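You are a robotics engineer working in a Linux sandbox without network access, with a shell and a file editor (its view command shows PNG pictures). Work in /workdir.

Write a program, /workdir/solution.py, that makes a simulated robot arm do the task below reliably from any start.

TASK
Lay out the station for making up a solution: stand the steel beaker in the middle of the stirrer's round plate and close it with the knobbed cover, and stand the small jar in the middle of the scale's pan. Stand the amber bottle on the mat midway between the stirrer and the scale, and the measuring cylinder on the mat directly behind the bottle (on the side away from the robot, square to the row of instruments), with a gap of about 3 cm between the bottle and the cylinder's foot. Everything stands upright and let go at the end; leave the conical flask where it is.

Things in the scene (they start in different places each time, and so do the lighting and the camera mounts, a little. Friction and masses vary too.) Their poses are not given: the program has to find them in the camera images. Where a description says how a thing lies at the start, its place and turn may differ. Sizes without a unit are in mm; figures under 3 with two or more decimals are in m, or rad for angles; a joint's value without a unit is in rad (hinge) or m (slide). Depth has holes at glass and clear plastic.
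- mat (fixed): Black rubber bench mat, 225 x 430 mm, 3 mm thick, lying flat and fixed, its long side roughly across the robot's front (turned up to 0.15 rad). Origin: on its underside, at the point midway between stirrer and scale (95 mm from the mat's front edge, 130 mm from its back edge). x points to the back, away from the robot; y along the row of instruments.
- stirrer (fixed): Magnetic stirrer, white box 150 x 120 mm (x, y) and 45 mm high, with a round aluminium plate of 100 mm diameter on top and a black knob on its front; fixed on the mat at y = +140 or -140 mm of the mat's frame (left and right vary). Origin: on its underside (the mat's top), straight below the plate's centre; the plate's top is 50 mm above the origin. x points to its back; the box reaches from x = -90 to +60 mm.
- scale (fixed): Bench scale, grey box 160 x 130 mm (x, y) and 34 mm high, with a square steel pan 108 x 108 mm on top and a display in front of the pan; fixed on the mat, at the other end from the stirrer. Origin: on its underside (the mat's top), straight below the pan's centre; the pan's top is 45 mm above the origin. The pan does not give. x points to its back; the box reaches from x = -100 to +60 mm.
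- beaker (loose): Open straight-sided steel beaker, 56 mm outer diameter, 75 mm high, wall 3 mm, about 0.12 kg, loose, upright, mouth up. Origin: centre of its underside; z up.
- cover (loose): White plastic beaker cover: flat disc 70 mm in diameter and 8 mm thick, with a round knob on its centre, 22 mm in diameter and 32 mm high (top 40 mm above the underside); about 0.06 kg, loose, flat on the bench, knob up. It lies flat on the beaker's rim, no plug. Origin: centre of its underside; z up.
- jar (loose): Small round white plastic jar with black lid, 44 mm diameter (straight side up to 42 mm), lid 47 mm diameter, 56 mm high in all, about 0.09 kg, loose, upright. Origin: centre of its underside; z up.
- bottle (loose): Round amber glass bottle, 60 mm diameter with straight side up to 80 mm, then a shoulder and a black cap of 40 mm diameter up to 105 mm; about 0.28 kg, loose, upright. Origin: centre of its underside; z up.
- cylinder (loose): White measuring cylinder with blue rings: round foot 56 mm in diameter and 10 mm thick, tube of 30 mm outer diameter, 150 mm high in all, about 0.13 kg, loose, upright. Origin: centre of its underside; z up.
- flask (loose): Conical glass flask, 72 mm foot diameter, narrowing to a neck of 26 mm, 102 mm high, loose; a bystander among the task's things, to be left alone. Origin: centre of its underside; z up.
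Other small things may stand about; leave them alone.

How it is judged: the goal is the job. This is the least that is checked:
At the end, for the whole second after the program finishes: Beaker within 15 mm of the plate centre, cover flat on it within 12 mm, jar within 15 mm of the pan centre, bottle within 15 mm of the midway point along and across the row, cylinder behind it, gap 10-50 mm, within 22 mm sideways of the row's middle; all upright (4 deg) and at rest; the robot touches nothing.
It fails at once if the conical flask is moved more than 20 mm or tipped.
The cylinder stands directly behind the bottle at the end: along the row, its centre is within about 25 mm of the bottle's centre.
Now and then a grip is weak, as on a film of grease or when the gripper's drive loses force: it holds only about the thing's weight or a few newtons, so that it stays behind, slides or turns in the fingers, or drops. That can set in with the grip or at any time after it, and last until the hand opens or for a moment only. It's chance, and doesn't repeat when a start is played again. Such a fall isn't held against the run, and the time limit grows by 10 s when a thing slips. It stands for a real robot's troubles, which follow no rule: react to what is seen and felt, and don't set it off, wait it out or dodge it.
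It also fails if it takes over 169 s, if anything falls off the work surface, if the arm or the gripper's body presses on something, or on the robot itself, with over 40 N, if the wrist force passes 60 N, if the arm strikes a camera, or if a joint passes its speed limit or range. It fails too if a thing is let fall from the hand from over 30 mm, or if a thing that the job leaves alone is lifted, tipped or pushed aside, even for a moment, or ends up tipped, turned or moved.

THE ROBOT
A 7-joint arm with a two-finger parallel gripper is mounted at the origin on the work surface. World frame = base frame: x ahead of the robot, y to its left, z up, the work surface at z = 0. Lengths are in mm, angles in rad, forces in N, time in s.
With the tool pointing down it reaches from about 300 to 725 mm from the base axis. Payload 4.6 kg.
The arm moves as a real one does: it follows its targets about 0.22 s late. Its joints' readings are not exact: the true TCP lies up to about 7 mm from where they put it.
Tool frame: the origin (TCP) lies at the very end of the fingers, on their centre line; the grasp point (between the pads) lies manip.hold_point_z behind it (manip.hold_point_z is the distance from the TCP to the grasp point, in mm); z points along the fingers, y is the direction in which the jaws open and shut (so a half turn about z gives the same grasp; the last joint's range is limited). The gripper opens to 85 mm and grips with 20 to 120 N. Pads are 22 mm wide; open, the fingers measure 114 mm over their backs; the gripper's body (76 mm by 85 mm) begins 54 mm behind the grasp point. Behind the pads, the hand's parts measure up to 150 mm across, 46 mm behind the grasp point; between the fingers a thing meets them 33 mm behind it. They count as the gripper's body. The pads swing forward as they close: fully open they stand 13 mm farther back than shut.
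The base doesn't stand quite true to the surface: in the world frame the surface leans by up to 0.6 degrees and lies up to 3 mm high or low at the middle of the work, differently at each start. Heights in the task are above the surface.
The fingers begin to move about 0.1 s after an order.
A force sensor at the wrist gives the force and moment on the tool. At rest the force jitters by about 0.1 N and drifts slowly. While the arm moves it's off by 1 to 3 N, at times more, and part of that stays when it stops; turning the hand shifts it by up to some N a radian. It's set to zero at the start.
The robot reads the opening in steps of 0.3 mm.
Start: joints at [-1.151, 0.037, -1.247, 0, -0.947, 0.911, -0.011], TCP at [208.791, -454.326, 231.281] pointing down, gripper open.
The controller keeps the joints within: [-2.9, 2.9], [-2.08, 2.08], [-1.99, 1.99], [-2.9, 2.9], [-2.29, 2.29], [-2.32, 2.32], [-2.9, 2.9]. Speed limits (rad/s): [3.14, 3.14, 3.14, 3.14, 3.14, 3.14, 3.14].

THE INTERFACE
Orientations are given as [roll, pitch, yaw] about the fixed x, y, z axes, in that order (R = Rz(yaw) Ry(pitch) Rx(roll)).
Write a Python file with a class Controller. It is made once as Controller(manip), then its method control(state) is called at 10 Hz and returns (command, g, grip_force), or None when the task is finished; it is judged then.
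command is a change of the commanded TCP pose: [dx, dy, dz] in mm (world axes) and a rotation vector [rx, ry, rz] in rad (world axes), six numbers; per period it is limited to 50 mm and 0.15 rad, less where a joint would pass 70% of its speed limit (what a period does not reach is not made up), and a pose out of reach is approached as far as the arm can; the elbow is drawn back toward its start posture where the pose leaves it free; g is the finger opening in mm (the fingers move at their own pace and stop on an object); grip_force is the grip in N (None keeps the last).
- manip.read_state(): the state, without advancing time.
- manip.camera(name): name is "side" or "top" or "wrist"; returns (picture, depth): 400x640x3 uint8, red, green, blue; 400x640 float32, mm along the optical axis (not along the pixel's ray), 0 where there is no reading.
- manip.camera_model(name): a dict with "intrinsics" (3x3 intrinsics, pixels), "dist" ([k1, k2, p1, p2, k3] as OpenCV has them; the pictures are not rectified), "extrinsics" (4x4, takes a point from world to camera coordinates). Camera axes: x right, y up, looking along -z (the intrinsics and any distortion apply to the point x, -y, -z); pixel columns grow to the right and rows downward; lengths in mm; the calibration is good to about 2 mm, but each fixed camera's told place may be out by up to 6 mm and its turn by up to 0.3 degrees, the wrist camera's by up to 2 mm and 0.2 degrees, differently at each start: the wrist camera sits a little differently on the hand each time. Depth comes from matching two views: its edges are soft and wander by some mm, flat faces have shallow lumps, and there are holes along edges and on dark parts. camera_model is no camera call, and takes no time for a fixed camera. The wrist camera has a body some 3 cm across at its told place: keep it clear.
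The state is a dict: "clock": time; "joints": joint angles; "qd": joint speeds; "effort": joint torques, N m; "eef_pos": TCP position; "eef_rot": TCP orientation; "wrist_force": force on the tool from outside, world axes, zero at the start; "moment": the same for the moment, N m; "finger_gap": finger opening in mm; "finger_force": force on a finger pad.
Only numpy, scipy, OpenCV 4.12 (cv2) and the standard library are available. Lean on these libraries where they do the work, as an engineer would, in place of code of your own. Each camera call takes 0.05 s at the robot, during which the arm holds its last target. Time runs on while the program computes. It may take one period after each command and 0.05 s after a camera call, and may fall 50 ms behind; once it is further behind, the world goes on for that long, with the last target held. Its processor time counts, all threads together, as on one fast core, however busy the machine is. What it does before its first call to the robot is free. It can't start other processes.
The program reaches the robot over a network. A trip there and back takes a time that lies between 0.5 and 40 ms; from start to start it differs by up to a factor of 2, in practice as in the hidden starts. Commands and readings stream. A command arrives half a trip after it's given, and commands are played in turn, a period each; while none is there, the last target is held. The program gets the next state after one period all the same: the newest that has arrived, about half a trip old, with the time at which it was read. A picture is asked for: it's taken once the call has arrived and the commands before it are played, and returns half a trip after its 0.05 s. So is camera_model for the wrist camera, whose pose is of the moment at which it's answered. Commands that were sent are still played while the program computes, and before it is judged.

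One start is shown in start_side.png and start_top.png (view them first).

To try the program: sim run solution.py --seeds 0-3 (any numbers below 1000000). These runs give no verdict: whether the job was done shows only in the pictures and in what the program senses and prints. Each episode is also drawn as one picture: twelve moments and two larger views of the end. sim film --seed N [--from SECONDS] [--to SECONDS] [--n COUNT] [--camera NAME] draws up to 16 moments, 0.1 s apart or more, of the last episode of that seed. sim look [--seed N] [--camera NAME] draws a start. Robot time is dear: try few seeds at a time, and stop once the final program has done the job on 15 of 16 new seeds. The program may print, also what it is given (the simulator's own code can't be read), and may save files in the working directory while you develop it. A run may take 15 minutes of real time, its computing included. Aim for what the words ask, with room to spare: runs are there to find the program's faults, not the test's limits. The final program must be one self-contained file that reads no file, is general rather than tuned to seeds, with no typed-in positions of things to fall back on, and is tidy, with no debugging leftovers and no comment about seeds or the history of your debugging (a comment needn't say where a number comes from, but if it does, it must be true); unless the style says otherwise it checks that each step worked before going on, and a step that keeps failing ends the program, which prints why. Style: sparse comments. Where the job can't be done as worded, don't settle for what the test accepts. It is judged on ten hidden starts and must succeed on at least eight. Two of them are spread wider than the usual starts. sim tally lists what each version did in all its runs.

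View /workdir/start_side.png

View /workdir/start_top.png

```bash
cd /workdir; ls -la; sim --help; sim run --help; sim look --help; sim film --help; nproc; python3 -c "import cv2,scipy,numpy;print(cv2.__version__,scipy.__version__,numpy.__version__)"; python3 -c "import matplotlib"
```

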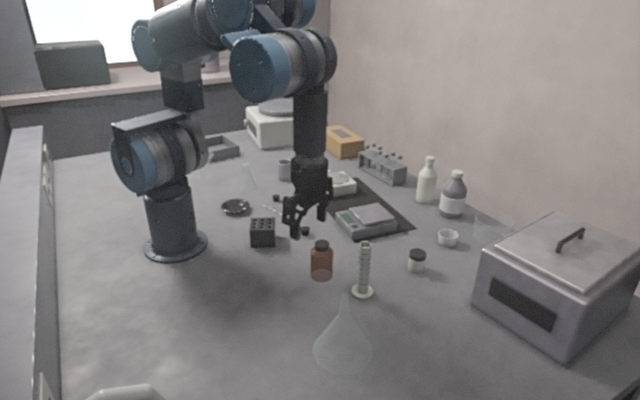

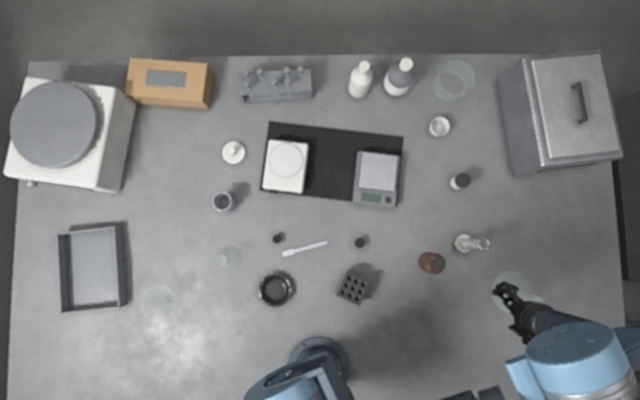

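```text
total 604
drwxr-xr-x  3 agent agent   4096 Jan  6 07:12 .
drwxr-xr-x 23 root  root    4096 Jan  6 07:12 ..
drwxr-xr-x  2 agent agent   4096 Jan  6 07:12 pics
-rw-r--r--  1 agent agent 304812 Jan  1  1970 start_side.png
-rw-r--r--  1 agent agent 298069 Jan  1  1970 start_top.png
usage: sim [-h] {run,look,film,tally} ...

positional arguments:
  {run,look,film,tally}

options:
  -h, --help            show this help message and exit
usage: sim run [-h] [--seeds SEEDS] [--film] program

positional arguments:
  program

options:
  -h, --help     show this help message and exit
  --seeds SEEDS
  --film
usage: sim look [-h] [--seed SEED] [--camera CAMERA]

options:
  -h, --help       show this help message and exit
  --seed SEED
  --camera CAMERA
usage: sim film [-h] [--seed SEED] [--from START] [--to STOP] [--n N]
                [--camera CAMERA]

options:
  -h, --help       show this help message and exit
  --seed SEED
  --from START
  --to STOP
  --n N
  --camera CAMERA
4
4.12.0 1.16.1 2.3.5
Traceback (most recent call last):
  File "<string>", line 1, in <module>
    import matplotlib
ModuleNotFoundError: No module named 'matplotlib'
```

```bash
cd /workdir; for s in 1 2 3 4; do sim look --seed $s --camera top; done; sim look --seed 1 --camera wrist; ls pics
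cat > probe.py <<'E'
import numpy as np, pickle, time, os
class Controller:
    def __init__(s, m):
        s.m=m
        print([a for a in dir(m) if not a.startswith('_')], m.hold_point_z)
    def control(s, st):
        d={'st':st}
        for c in ('top','side','wrist'):
            d[c]=(s.m.camera(c), s.m.camera_model(c))
        d['top2']=s.m.camera('top')
        print(st); 
        for c in ('top','side','wrist'): print(c,d[c][1])
        os.makedirs('data',exist_ok=True)
        n=len(os.listdir('data'))
        pickle.dump(d,open('data/p%d.pkl'%n,'wb'))
        return None
E
sim run probe.py --seeds 0; ls data
```

```text
picture: /workdir/pics/look_1.png
picture: /workdir/pics/look_2.png
picture: /workdir/pics/look_3.png
picture: /workdir/pics/look_4.png
picture: /workdir/pics/look_5.png
look_1.png
look_2.png
look_3.png
look_4.png
look_5.png
seed 0: ran (1.51 s)
  peaks (forces smoothed over 0.04 s; joint_speed as a share of its limit): {'wrist_N': 0.03, 'joint_speed': 0.0}
  printed:
    ['Unreachable', 'camera', 'camera_model', 'hold_point_z', 'read_state'] 18.700000000000003
    {'clock': 0.0, 'joints': array([-1.15130453e+00,  3.71784184e-02, -1.24720076e+00,  6.08099932e-05,
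           -9.47187938e-01,  9.10681937e-01, -1.12891906e-02]), 'qd': array([-1.27730278e-03, -5.75045551e-04, -1.14407117e-03, -1.17491499e-05,
            2.39900360e-04,  1.15259981e-03,  7.82186372e-05]), 'effort': array([-1.61595164e-01, -5.04388057e+01,  4.82440509e+01, -2.43527784e+00,
            5.25706666e+00,  3.83023202e-02,  2.38206577e-02]), 'eef_pos': array([ 208.73600175, -454.13967702,  231.02326749]), 'eef_rot': array([-3.14152694e+00,  6.55697787e-04, -1.14003202e+00]), 'wrist_force': array([0., 0., 0.]), 'moment': array([-0.00301075, -0.00194746, -0.00452864]), 'finger_force': 0.0, 'finger_gap': 85.43999999999998}
    top {'intrinsics': array([[382.07097521,   0.        , 317.98108897],
           [  0.        , 382.07097521, 196.89506018],
           [  0.        ,   0.        ,   1.        ]]), 'dist': array([-0.03509413,  0.        ,  0.        ,  0.        ,  0.        ]), 'extrinsics': array([[-7.34265645e-03, -9.99966814e-01, -3.52944136e-03,
            -2.23106764e+01],
           [ 9.94683337e-01, -7.66632881e-03,  1.02695110e-01,
            -5.04141466e+02],
           [-1.02718760e-01, -2.75662160e-03,  9.94706619e-01,
            -1.12902519e+03],
           [ 0.00000000e+00,  0.00000000e+00,  0.00000000e+00,
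             1.00000000e+00]])}
    side {'intrinsics': array([[422.52882593,   0.        , 317.05594089],
           [  0.        , 422.52882593, 197.63513329],
           [  0.        ,   0.        ,   1.        ]]), 'dist': array([-0.01708326,  0.        ,  0.        ,  0.        ,  0.        ]), 'extrinsics': array([[ 8.60463010e-01, -5.09487950e-01,  5.04358141e-03,
            -4.47194522e+02],
           [ 2.20835095e-01,  3.81847724e-01,  8.97454275e-01,
            -1.35761739e+02],
           [-4.59168019e-01, -7.71112407e-01,  4.41078662e-01,
            -1.24349437e+03],
           [ 0.00000000e+00,  0.00000000e+00,  0.00000000e+00,
             1.00000000e+00]])}
    wrist {'intrinsics': array([[296.75437681,   0.        , 317.83281095],
           [  0.        , 296.75437681, 193.89742106],
           [  0.        ,   0.        ,   1.        ]]), 'dist': array([-0.0461973,  0.       ,  0.       ,  0.       ,  0.       ]), 'extrinsics': array([[-9.08490785e-01, -4.17903374e-01, -1.12386982e-03,
            -4.24907667e+00],
           [ 4.02758495e-01, -8.74843154e-01, -2.69137605e-01,
            -4.45577041e+02],
           [ 1.11490304e-01, -2.44961682e-01,  9.63101078e-01,
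            -5.12408939e+02],
           [ 0.00000000e+00,  0.00000000e+00,  0.00000000e+00,
             1.00000000e+00]])}
1 run
p0.pkl
```

```bash
cd /workdir; cat > v.py <<'E'
import cv2,numpy as np,pickle
ims=[cv2.imread(f'pics/look_{i}.png') for i in range(1,6)]
print([i.shape for i in ims])
cv2.imwrite('a.png',np.vstack([np.hstack(ims[:2]),np.hstack(ims[2:4])]))
d=pickle.load(open('data/p0.pkl','rb'))
rows=[]
for c in ('top','side','wrist'):
    (im,dp),m=d[c]
    K=m['intrinsics'];E=np.linalg.inv(m['extrinsics'])
    print(c,E[:3,3])
    u,v=np.meshgrid(np.arange(640),np.arange(400))
    n=cv2.undistortPoints(np.stack([u,v],-1).reshape(-1,1,2).astype(float),K,m['dist']).reshape(400,640,2)
    P=np.stack([n[...,0]*dp,-n[...,1]*dp,-dp],-1)@E[:3,:3].T+E[:3,3]
    h=cv2.applyColorMap(np.clip((P[...,2]+10)/170*255,0,255).astype(np.uint8),cv2.COLORMAP_TURBO);h[dp==0]=0
    rows.append(np.hstack([im[...,::-1],h]))
cv2.imwrite('b.png',cv2.resize(np.vstack(rows),None,fx=1.5,fy=1.5))
E
python3 v.py
```

View /workdir/a.png

View /workdir/b.png

```text
[(400, 640, 3), (400, 640, 3), (400, 640, 3), (400, 640, 3), (400, 640, 3)]
top [ 385.3252294   -29.28714543 1174.74294585]
side [ -156.19754372 -1134.8738425    672.57424545]
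wrist [ 232.72831974 -517.10628292  373.57528808]
```

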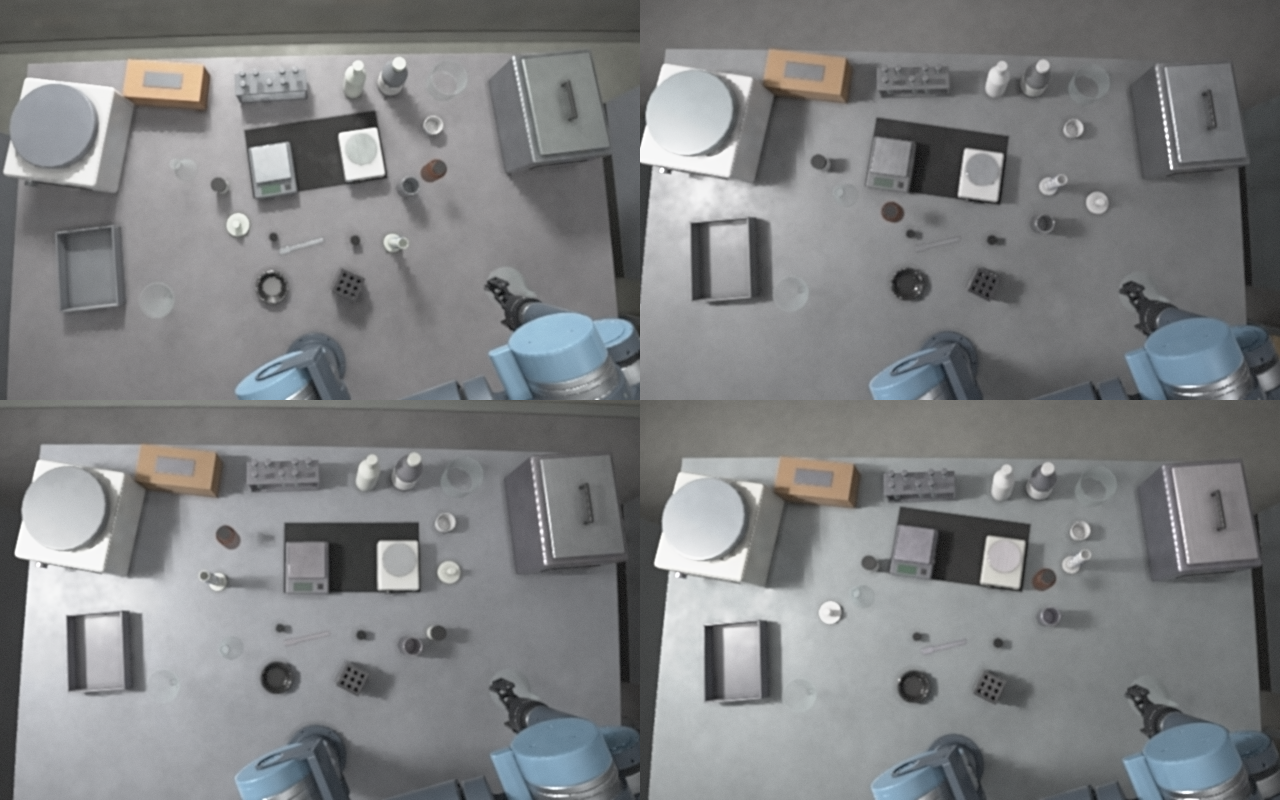

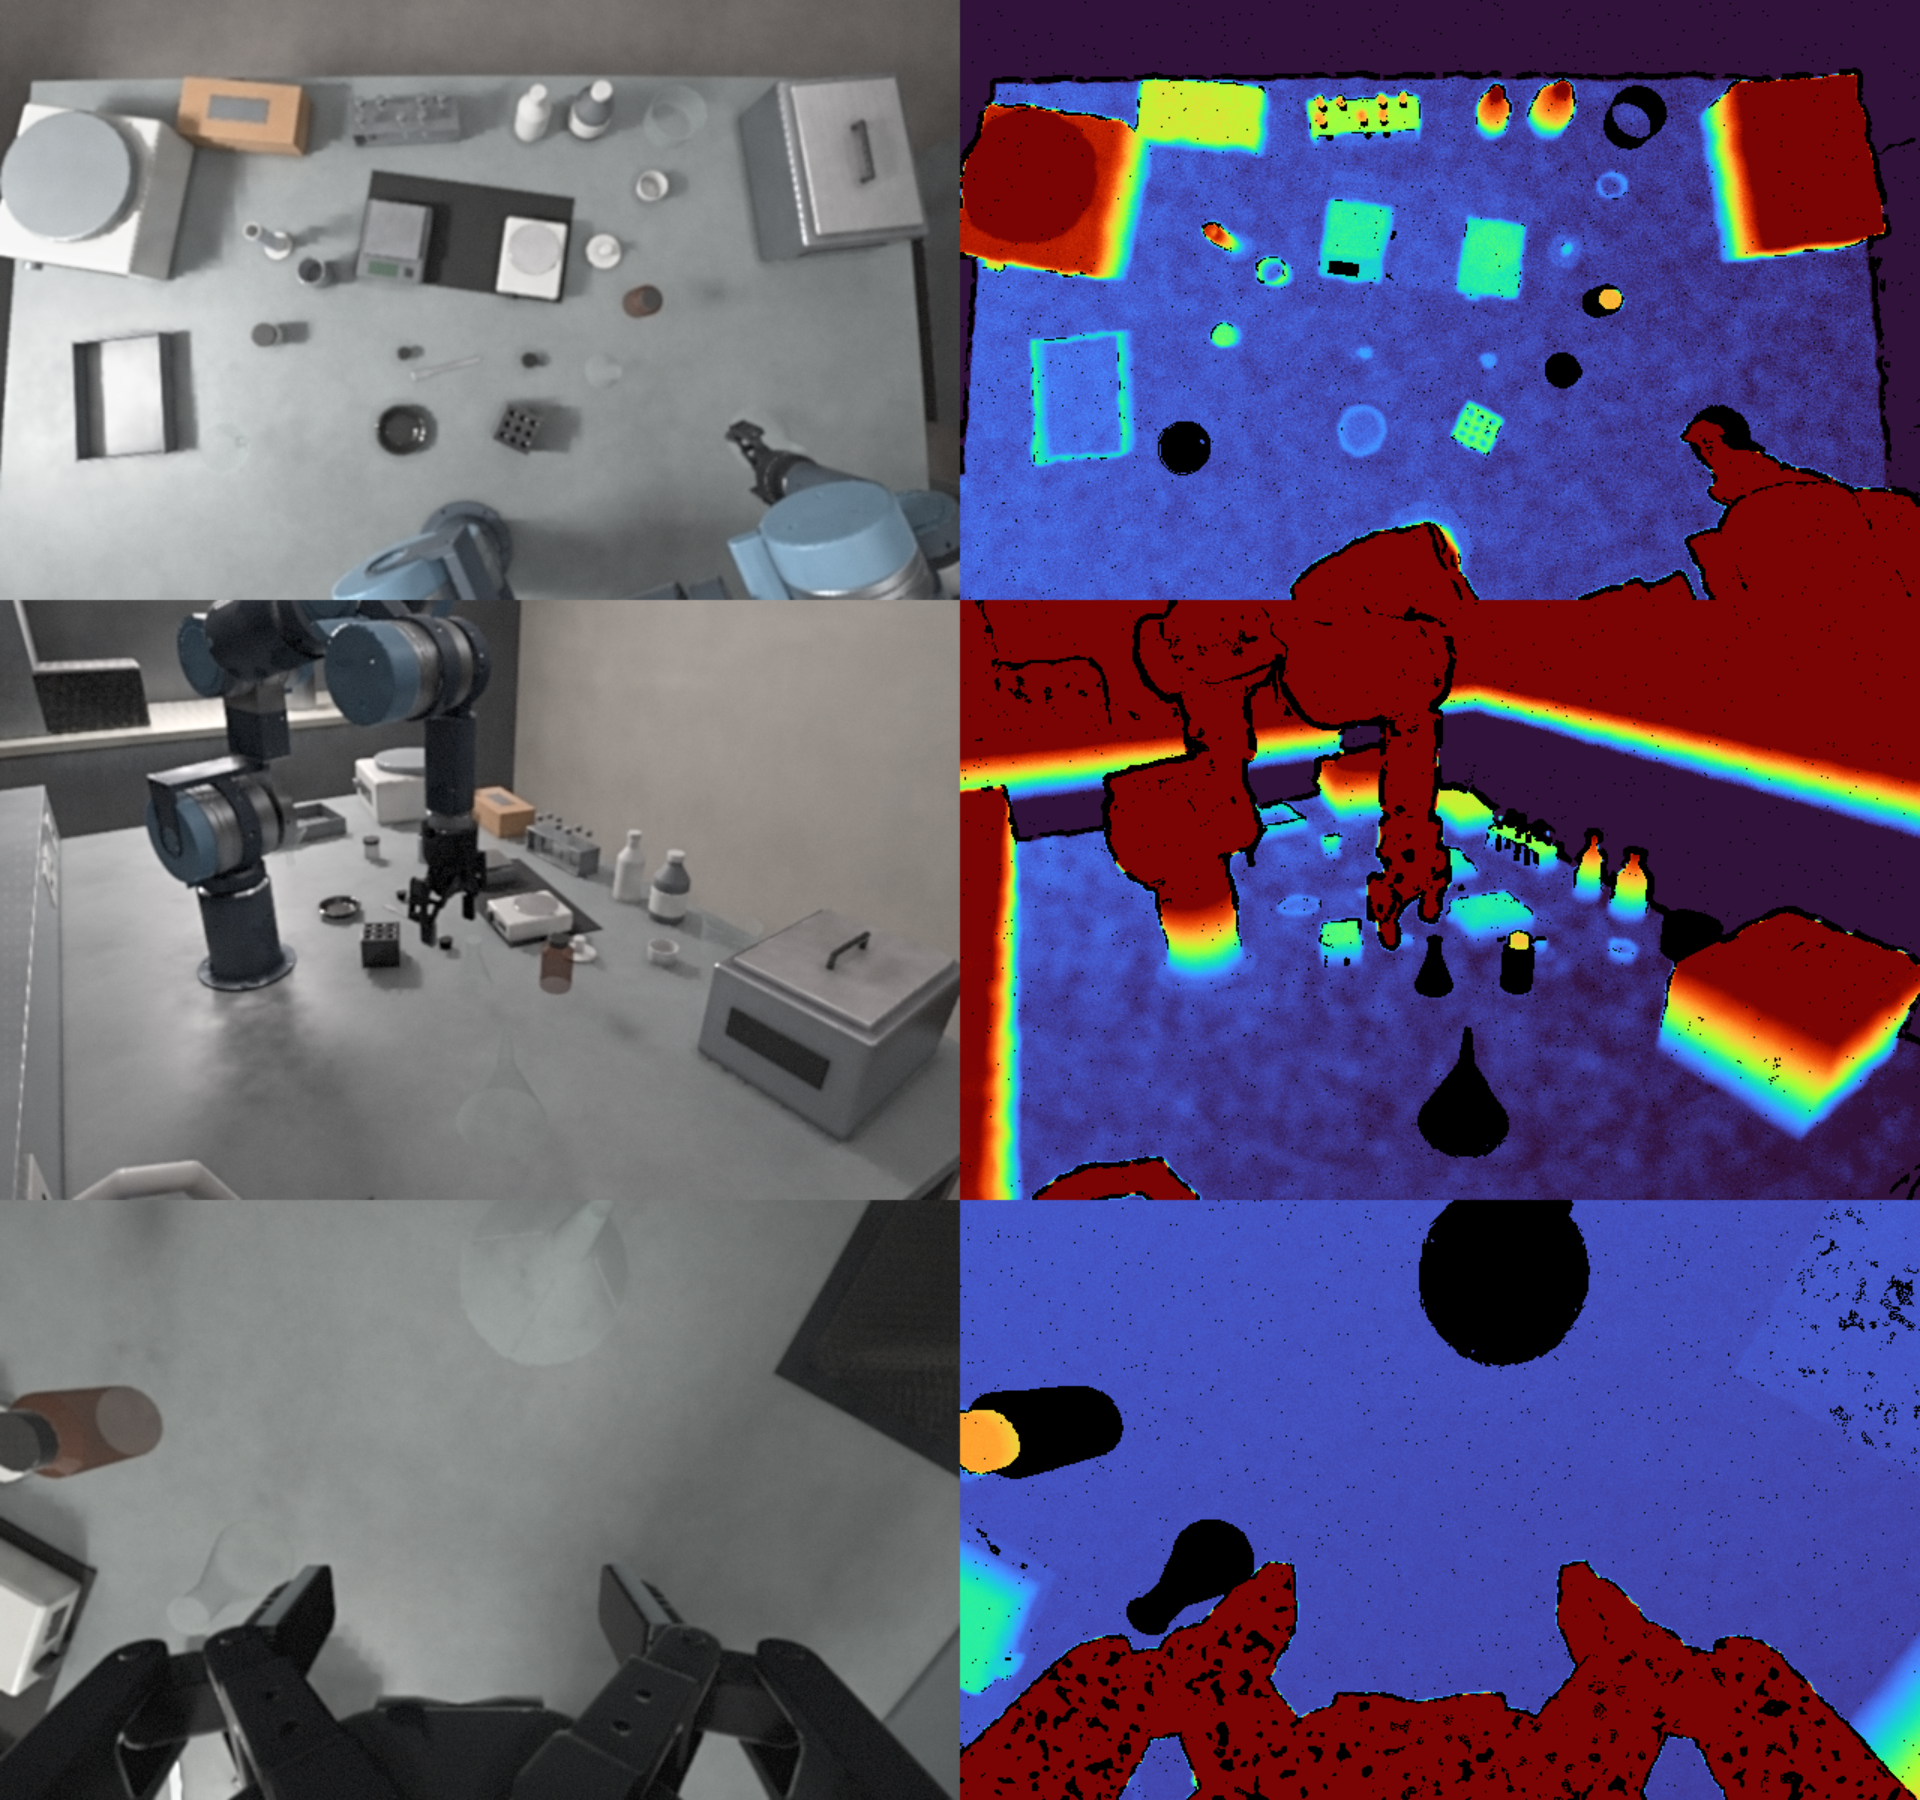

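```bash
cd /workdir; cat > probe2.py <<'E'
import numpy as np, pickle, os
from scipy.spatial.transform import Rotation as Ro
def down(y): return Ro.from_euler('xyz',[np.pi,0,y])
class Controller:
    def __init__(s, m):
        s.m=m; s.g=s.run(); s.log=[]; s.d={'views':[]}; s.o=85
    def control(s, st):
        s.st=st
        c=next(s.g,None)
        if c is None:
            s.d['log']=s.log
            pickle.dump(s.d,open('data/q%d.pkl'%len([f for f in os.listdir('data') if f[0]=='q']),'wb'))
            return None
        s.log.append((st,s.p.copy(),s.R.as_rotvec()))
        return c,s.o,40
    def go(s,p,R,v=300,w=1.0):
        p=np.array(p,float);p0=s.p.copy();rv=(R*s.R.inv()).as_rotvec()
        n=int(max(np.linalg.norm(p-p0)/v,np.linalg.norm(rv)/w)*15)+3
        t=np.linspace(0,1,n+1);u=np.diff(3*t*t-2*t**3)
        for k in u:
            s.p=s.p+k*(p-p0); s.R=Ro.from_rotvec(k*rv)*s.R
            yield np.r_[k*(p-p0),k*rv]
        for i in range(6): yield np.zeros(6)
        print(round(s.st['clock'],1),p,np.round(s.st['eef_pos']-p,2),np.round((Ro.from_euler('xyz',s.st['eef_rot'])*R.inv()).magnitude(),4),np.round(s.st['joints'],2),np.round(s.st['wrist_force'],2))
        s.p=s.st['eef_pos'].copy() if np.linalg.norm(s.st['eef_pos']-p)>3 else s.p
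    def snap(s):
        s.d['views'].append((s.m.camera('wrist'),s.m.camera_model('wrist'),s.st))
    def run(s):
        s.p=s.st['eef_pos'].copy(); s.R=Ro.from_euler('xyz',s.st['eef_rot'])
        for c in ('top','side'): s.d[c]=([s.m.camera(c) for i in range(3)],s.m.camera_model(c))
        yield from s.go(s.p+[0,0,60],s.R)
        for y,a in ((-270,-0.0),(0,0),(270,0.0)):
            yield from s.go([430,y,300],down(a)); s.snap()
        if len([f for f in os.listdir('data') if f[0]=='q'])>0: return
        yield from s.go([500,270,200],down(0)); s.snap()
        s.o=45
        yield from s.go([500,270,200],down(1.57)); s.snap()
        s.o=0
        yield from s.go([500,-270,200],down(-1.0)); s.snap()
        s.o=85
        yield from s.go([560,0,200],down(0)); s.snap()
        yield from s.go([720,0,260],down(0)); s.snap()
        yield from s.go([780,0,260],down(0))
        yield from s.go([500,0,300],Ro.from_rotvec([0.7,0,0])*down(0)); s.snap()
        yield from s.go([500,0,300],Ro.from_rotvec([0,0.7,0])*down(0))
        yield from s.go([500,0,300],Ro.from_rotvec([-0.7,0,0])*down(0))
        yield from s.go([500,0,300],Ro.from_rotvec([0,-0.7,0])*down(0))
        yield from s.go([300,0,250],down(0))
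E
sim run probe2.py --seeds 0-5
```

```text
seed 0: ran (35.8 s)
  peaks (forces smoothed over 0.04 s; joint_speed as a share of its limit): {'wrist_N': 0.66, 'joint_speed': 0.41}
  printed:
    1.5 [ 208.73600175 -454.13967702  291.02326749] [ 0.03 -0.09  0.04] 0.0003 [-1.15  0.06 -1.1   0.   -0.95  1.04 -0.01] [-0.09  0.1  -0.13]
    4.1 [ 430. -270.  300.] [-0.13 -0.39  0.26] 0.0008 [-0.57  0.09 -1.05  0.   -0.93  1.07 -0.57] [-4.65 -2.01 -0.04]
    6.4 [430.   0. 300.] [ 0.04 -0.24  0.25] 0.0007 [-0.01 -0.14 -1.25  0.   -1.06  0.97 -0.01] [-4.65 -1.92 -0.05]
    8.6 [430. 270. 300.] [ 0.08 -0.4   0.28] 0.0007 [ 0.55  0.09 -1.05 -0.   -0.93  1.07  0.55] [-4.52 -2.11 -0.05]
    10.2 [500. 270. 200.] [ 0.03 -0.17  0.51] 0.0009 [ 0.49  0.25 -1.11 -0.   -0.83  0.95  0.49] [-4.55 -1.83  0.2 ]
    13.4 [500. 270. 200.] [ 0.04 -0.22  0.21] 0.0006 [ 0.48  0.25 -1.11  0.   -0.83  0.95 -1.09] [-3.76 -8.08  0.24]
    18.2 [ 500. -270.  200.] [ 0.07 -0.09  0.27] 0.0007 [-0.5   0.25 -1.11 -0.   -0.83  0.95  0.49] [-0.52  0.21 -0.11]
    20.6 [560.   0. 200.] [ 0.02 -0.44  0.26] 0.0008 [-0.01  0.22 -1.14 -0.   -0.85  0.94 -0.01] [-4.39 -2.22  0.04]
    22.4 [720.   0. 260.] [ 0.19 -0.19  0.42] 0.0013 [-0.01  0.9  -0.26 -0.   -0.39  1.59 -0.01] [-4.71 -1.7  -0.18]
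    23.6 [780.   0. 260.] [-28.12  -0.13 -10.5 ] 0.0159 [-0.01  1.16 -0.    0.   -0.    1.96 -0.01] [-4.66 -1.6   0.2 ]
    25.6 [500.   0. 300.] [ 0.12  0.11 -0.29] 0.0158 [-0.56  0.13 -1.27  0.67 -0.71  1.34 -0.34] [-4.36 -2.1   1.91]
    28.0 [500.   0. 300.] [ 0.23 -0.06  0.1 ] 0.0171 [-0.01  0.95 -0.25 -0.01 -0.49  2.14 -0.01] [-4.15 -1.8   2.56]
    30.3 [500.   0. 300.] [-0.2  -0.2  -0.39] 0.0152 [ 0.55  0.19 -1.2  -0.68 -0.86  1.19  0.32] [-4.45 -2.76 -1.62]
    32.6 [500.   0. 300.] [ 0.14 -0.09 -0.13] 0.0158 [-0.03 -0.85 -1.95  0.02 -1.08  0.24 -0.03] [-3.51 -1.62 -2.03]
    34.5 [300.   0. 250.] [ 0.24  0.04 -0.14] 0.0165 [-0.02 -0.58 -1.65  0.   -1.29  0.76 -0.02] [-4.36 -1.77  0.27]
seed 1: ran (35.8 s)
  peaks (forces smoothed over 0.04 s; joint_speed as a share of its limit): {'wrist_N': 0.66, 'joint_speed': 0.41}
  printed:
    1.5 [ 208.73012239 -454.13280058  291.0157678 ] [ 0.04 -0.1   0.06] 0.0004 [-1.15  0.06 -1.1   0.   -0.95  1.04 -0.01] [-0.16  0.1   0.02]
    4.1 [ 430. -270.  300.] [-0.12 -0.41  0.26] 0.0008 [-0.57  0.09 -1.05  0.   -0.93  1.07 -0.57] [1.04 3.2  0.13]
    6.4 [430.   0. 300.] [ 0.03 -0.22  0.25] 0.0007 [-0.01 -0.14 -1.25  0.   -1.06  0.97 -0.01] [ 0.95  2.88 -0.14]
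    8.6 [430. 270. 300.] [ 0.09 -0.42  0.28] 0.0007 [ 0.55  0.09 -1.05 -0.   -0.93  1.07  0.55] [1.38 2.81 0.04]
    10.2 [500. 270. 200.] [ 0.03 -0.19  0.51] 0.0009 [ 0.49  0.25 -1.11 -0.   -0.83  0.95  0.49] [1.04 3.21 0.22]
    13.4 [500. 270. 200.] [ 0.06 -0.22  0.22] 0.0007 [ 0.48  0.25 -1.11  0.   -0.83  0.95 -1.09] [-2.45  5.58  0.26]
    18.2 [ 500. -270.  200.] [ 0.08 -0.1   0.27] 0.0007 [-0.5   0.25 -1.11 -0.   -0.83  0.95  0.49] [0.3  0.53 0.22]
    20.6 [560.   0. 200.] [ 0.02 -0.44  0.26] 0.0008 [-0.01  0.22 -1.14 -0.   -0.85  0.94 -0.01] [ 1.23  3.12 -0.06]
    22.4 [720.   0. 260.] [ 0.2  -0.2   0.42] 0.0013 [-0.01  0.9  -0.26 -0.   -0.39  1.59 -0.01] [1.26 3.12 0.05]
    23.6 [780.   0. 260.] [-28.12  -0.14 -10.49] 0.0159 [-0.01  1.16 -0.    0.   -0.    1.96 -0.01] [1.22 3.17 0.42]
    25.6 [500.   0. 300.] [ 0.12  0.12 -0.3 ] 0.0158 [-0.56  0.13 -1.27  0.67 -0.71  1.34 -0.34] [ 1.38  1.51 -0.08]
    28.0 [500.   0. 300.] [ 0.22 -0.05  0.11] 0.0172 [-0.01  0.95 -0.25 -0.01 -0.49  2.14 -0.01] [ 1.86  2.97 -2.15]
    30.3 [500.   0. 300.] [-0.2  -0.19 -0.4 ] 0.0152 [ 0.55  0.19 -1.2  -0.68 -0.86  1.19  0.32] [ 1.35  4.55 -0.68]
    32.6 [500.   0. 300.] [ 0.14 -0.08 -0.13] 0.0159 [-0.03 -0.85 -1.95  0.02 -1.08  0.24 -0.03] [-1.07  3.09  1.4 ]
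    34.5 [300.   0. 250.] [ 0.25  0.05 -0.15] 0.0165 [-0.02 -0.58 -1.65  0.   -1.29  0.76 -0.02] [1.53 3.01 0.23]
seed 2: ran (35.79 s)
  peaks (forces smoothed over 0.04 s; joint_speed as a share of its limit): {'wrist_N': 0.66, 'joint_speed': 0.41}
  printed:
    1.5 [ 208.73819549 -454.12418631  291.01712916] [ 0.04 -0.11  0.06] 0.0004 [-1.15  0.06 -1.1   0.   -0.95  1.04 -0.01] [-0.08 -0.05 -0.08]
    4.1 [ 430. -270.  300.] [-0.12 -0.39  0.27] 0.0008 [-0.57  0.09 -1.05  0.   -0.93  1.07 -0.57] [-0.22  1.28  0.13]
    6.4 [430.   0. 300.] [ 0.03 -0.23  0.25] 0.0007 [-0.01 -0.14 -1.25  0.   -1.06  0.97 -0.01] [-0.01  1.09  0.07]
    8.6 [430. 270. 300.] [ 0.09 -0.42  0.29] 0.0008 [ 0.55  0.09 -1.05 -0.   -0.93  1.07  0.55] [-0.18  0.85 -0.13]
    10.2 [500. 270. 200.] [ 0.02 -0.19  0.51] 0.0009 [ 0.49  0.25 -1.11 -0.   -0.83  0.95  0.49] [-0.22  1.15  0.13]
    13.4 [500. 270. 200.] [ 0.04 -0.23  0.21] 0.0007 [ 0.48  0.25 -1.11  0.   -0.83  0.95 -1.09] [-1.72  1.2   0.18]
    18.2 [ 500. -270.  200.] [ 0.06 -0.11  0.27] 0.0007 [-0.5   0.25 -1.11 -0.   -0.83  0.95  0.49] [ 0.11 -0.    0.12]
    20.6 [560.   0. 200.] [ 0.02 -0.45  0.26] 0.0009 [-0.01  0.22 -1.14 -0.   -0.85  0.94 -0.01] [-0.3   0.96 -0.1 ]
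    22.4 [720.   0. 260.] [ 0.19 -0.21  0.43] 0.0013 [-0.01  0.9  -0.26 -0.   -0.39  1.59 -0.01] [0.26 1.02 0.34]
    23.5 [780.   0. 260.] [-28.11  -0.14 -10.51] 0.0159 [-0.01  1.16 -0.    0.   -0.    1.96 -0.01] [-0.08  1.07  0.19]
    25.6 [500.   0. 300.] [ 0.12  0.12 -0.29] 0.0158 [-0.56  0.13 -1.27  0.67 -0.71  1.34 -0.34] [-0.04  0.58  0.49]
    28.0 [500.   0. 300.] [ 0.23 -0.05  0.1 ] 0.0172 [-0.01  0.95 -0.25 -0.01 -0.49  2.14 -0.01] [-0.13  1.34 -0.6 ]
    30.3 [500.   0. 300.] [-0.19 -0.2  -0.39] 0.0153 [ 0.55  0.19 -1.2  -0.68 -0.86  1.19  0.32] [-0.19  1.28 -0.48]
    32.6 [500.   0. 300.] [ 0.14 -0.09 -0.12] 0.0159 [-0.03 -0.85 -1.95  0.02 -1.08  0.24 -0.03] [-0.87  1.08  0.53]
    34.5 [300.   0. 250.] [ 0.25  0.03 -0.14] 0.0165 [-0.02 -0.58 -1.65  0.   -1.29  0.76 -0.02] [-0.04  1.29  0.03]
seed 3: ran (35.8 s)
  peaks (forces smoothed over 0.04 s; joint_speed as a share of its limit): {'wrist_N': 0.66, 'joint_speed': 0.41}
  printed:
    1.5 [ 208.74163681 -454.13742648  291.04593148] [ 0.04 -0.09  0.03] 0.0003 [-1.15  0.06 -1.1   0.   -0.95  1.04 -0.01] [-0.14 -0.04 -0.44]
    4.1 [ 430. -270.  300.] [-0.13 -0.38  0.24] 0.0008 [-0.57  0.09 -1.05  0.   -0.93  1.07 -0.57] [-1.16  0.1  -0.13]
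    6.4 [430.   0. 300.] [ 0.03 -0.21  0.22] 0.0006 [-0.01 -0.14 -1.25  0.   -1.06  0.97 -0.01] [-1.05 -0.01 -0.19]
    8.6 [430. 270. 300.] [ 0.08 -0.41  0.26] 0.0007 [ 0.55  0.09 -1.05 -0.   -0.93  1.07  0.55] [-0.96  0.1  -0.37]
    10.2 [500. 270. 200.] [ 0.02 -0.17  0.48] 0.0009 [ 0.49  0.25 -1.11 -0.   -0.83  0.95  0.49] [-1.13  0.19  0.05]
    13.4 [500. 270. 200.] [ 0.05 -0.22  0.19] 0.0006 [ 0.48  0.25 -1.11  0.   -0.83  0.95 -1.09] [-1.19 -1.1  -0.34]
    18.2 [ 500. -270.  200.] [ 0.06 -0.09  0.25] 0.0006 [-0.5   0.25 -1.11 -0.   -0.83  0.95  0.49] [-0.05 -0.01 -0.23]
    20.6 [560.   0. 200.] [ 0.01 -0.46  0.23] 0.0008 [-0.01  0.22 -1.14 -0.   -0.85  0.94 -0.01] [-1.05  0.18 -0.11]
    22.4 [720.   0. 260.] [ 0.19 -0.19  0.4 ] 0.0012 [-0.01  0.9  -0.26 -0.   -0.39  1.59 -0.01] [-1.13  0.27 -0.36]
    23.6 [780.   0. 260.] [-28.12  -0.13 -10.52] 0.0159 [-0.01  1.16 -0.    0.   -0.    1.96 -0.01] [-0.59  0.34 -0.05]
    25.6 [500.   0. 300.] [ 0.1   0.12 -0.3 ] 0.0157 [-0.56  0.13 -1.27  0.67 -0.71  1.34 -0.34] [-0.79  0.01  0.43]
    28.0 [500.   0. 300.] [ 0.22 -0.05  0.1 ] 0.0171 [-0.01  0.95 -0.25 -0.01 -0.49  2.14 -0.01] [-0.72 -0.08 -0.09]
    30.3 [500.   0. 300.] [-0.21 -0.2  -0.39] 0.0152 [ 0.55  0.19 -1.2  -0.68 -0.86  1.19  0.32] [-0.89 -0.1  -0.52]
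    32.6 [500.   0. 300.] [ 0.13 -0.09 -0.13] 0.0158 [-0.03 -0.85 -1.95  0.02 -1.08  0.24 -0.03] [-0.91  0.14 -0.27]
    34.5 [300.   0. 250.] [ 0.24  0.04 -0.14] 0.0165 [-0.02 -0.58 -1.65  0.   -1.29  0.76 -0.02] [-0.89  0.05  0.01]
seed 4: ran (9.87 s)
  peaks (forces smoothed over 0.04 s; joint_speed as a share of its limit): {'wrist_N': 0.58, 'joint_speed': 0.17}
  printed:
    1.4 [ 208.73850833 -454.13666792  291.04702524] [ 0.03 -0.08 -0.02] 0.0003 [-1.15  0.06 -1.1   0.   -0.95  1.03 -0.01] [ 0.24  0.15 -0.01]
    4.0 [ 430. -270.  300.] [-0.12 -0.38  0.24] 0.0008 [-0.57  0.09 -1.05  0.   -0.93  1.07 -0.57] [ 2.   -0.92 -0.03]
    6.3 [430.   0. 300.] [ 0.03 -0.25  0.23] 0.0006 [-0.01 -0.14 -1.25  0.   -1.06  0.97 -0.01] [ 2.34 -1.03 -0.08]
    8.5 [430. 270. 300.] [ 0.08 -0.4   0.26] 0.0007 [ 0.55  0.09 -1.05 -0.   -0.93  1.07  0.55] [ 1.99 -0.78  0.02]
seed 5: ran (9.97 s)
  peaks (forces smoothed over 0.04 s; joint_speed as a share of its limit): {'wrist_N': 0.48, 'joint_speed': 0.17}
  printed:
    1.5 [ 208.76001877 -454.19414981  291.13325987] [ 0.02 -0.03 -0.05] 0.0001 [-1.15  0.06 -1.1   0.   -0.95  1.04 -0.01] [ 0.1  -0.07 -0.21]
    4.1 [ 430. -270.  300.] [-0.12 -0.29  0.15] 0.0006 [-0.57  0.09 -1.05  0.   -0.93  1.07 -0.57] [-1.22 -1.77 -0.  ]
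    6.4 [430.   0. 300.] [ 0.   -0.27  0.13] 0.0004 [-0.01 -0.14 -1.25  0.   -1.06  0.97 -0.01] [-1.14 -1.49 -0.14]
    8.6 [430. 270. 300.] [ 0.04 -0.32  0.17] 0.0005 [ 0.55  0.09 -1.05 -0.   -0.93  1.07  0.55] [-0.99 -1.48 -0.25]
seed 0 drawn, picture: /workdir/pics/film_7_0.png
seed 1 drawn, picture: /workdir/pics/film_7_1.png
seed 2 drawn, picture: /workdir/pics/film_7_2.png
seed 3 drawn, picture: /workdir/pics/film_7_3.png
seed 4 drawn, picture: /workdir/pics/film_7_4.png
seed 5 drawn, picture: /workdir/pics/film_7_5.png
6 run
```

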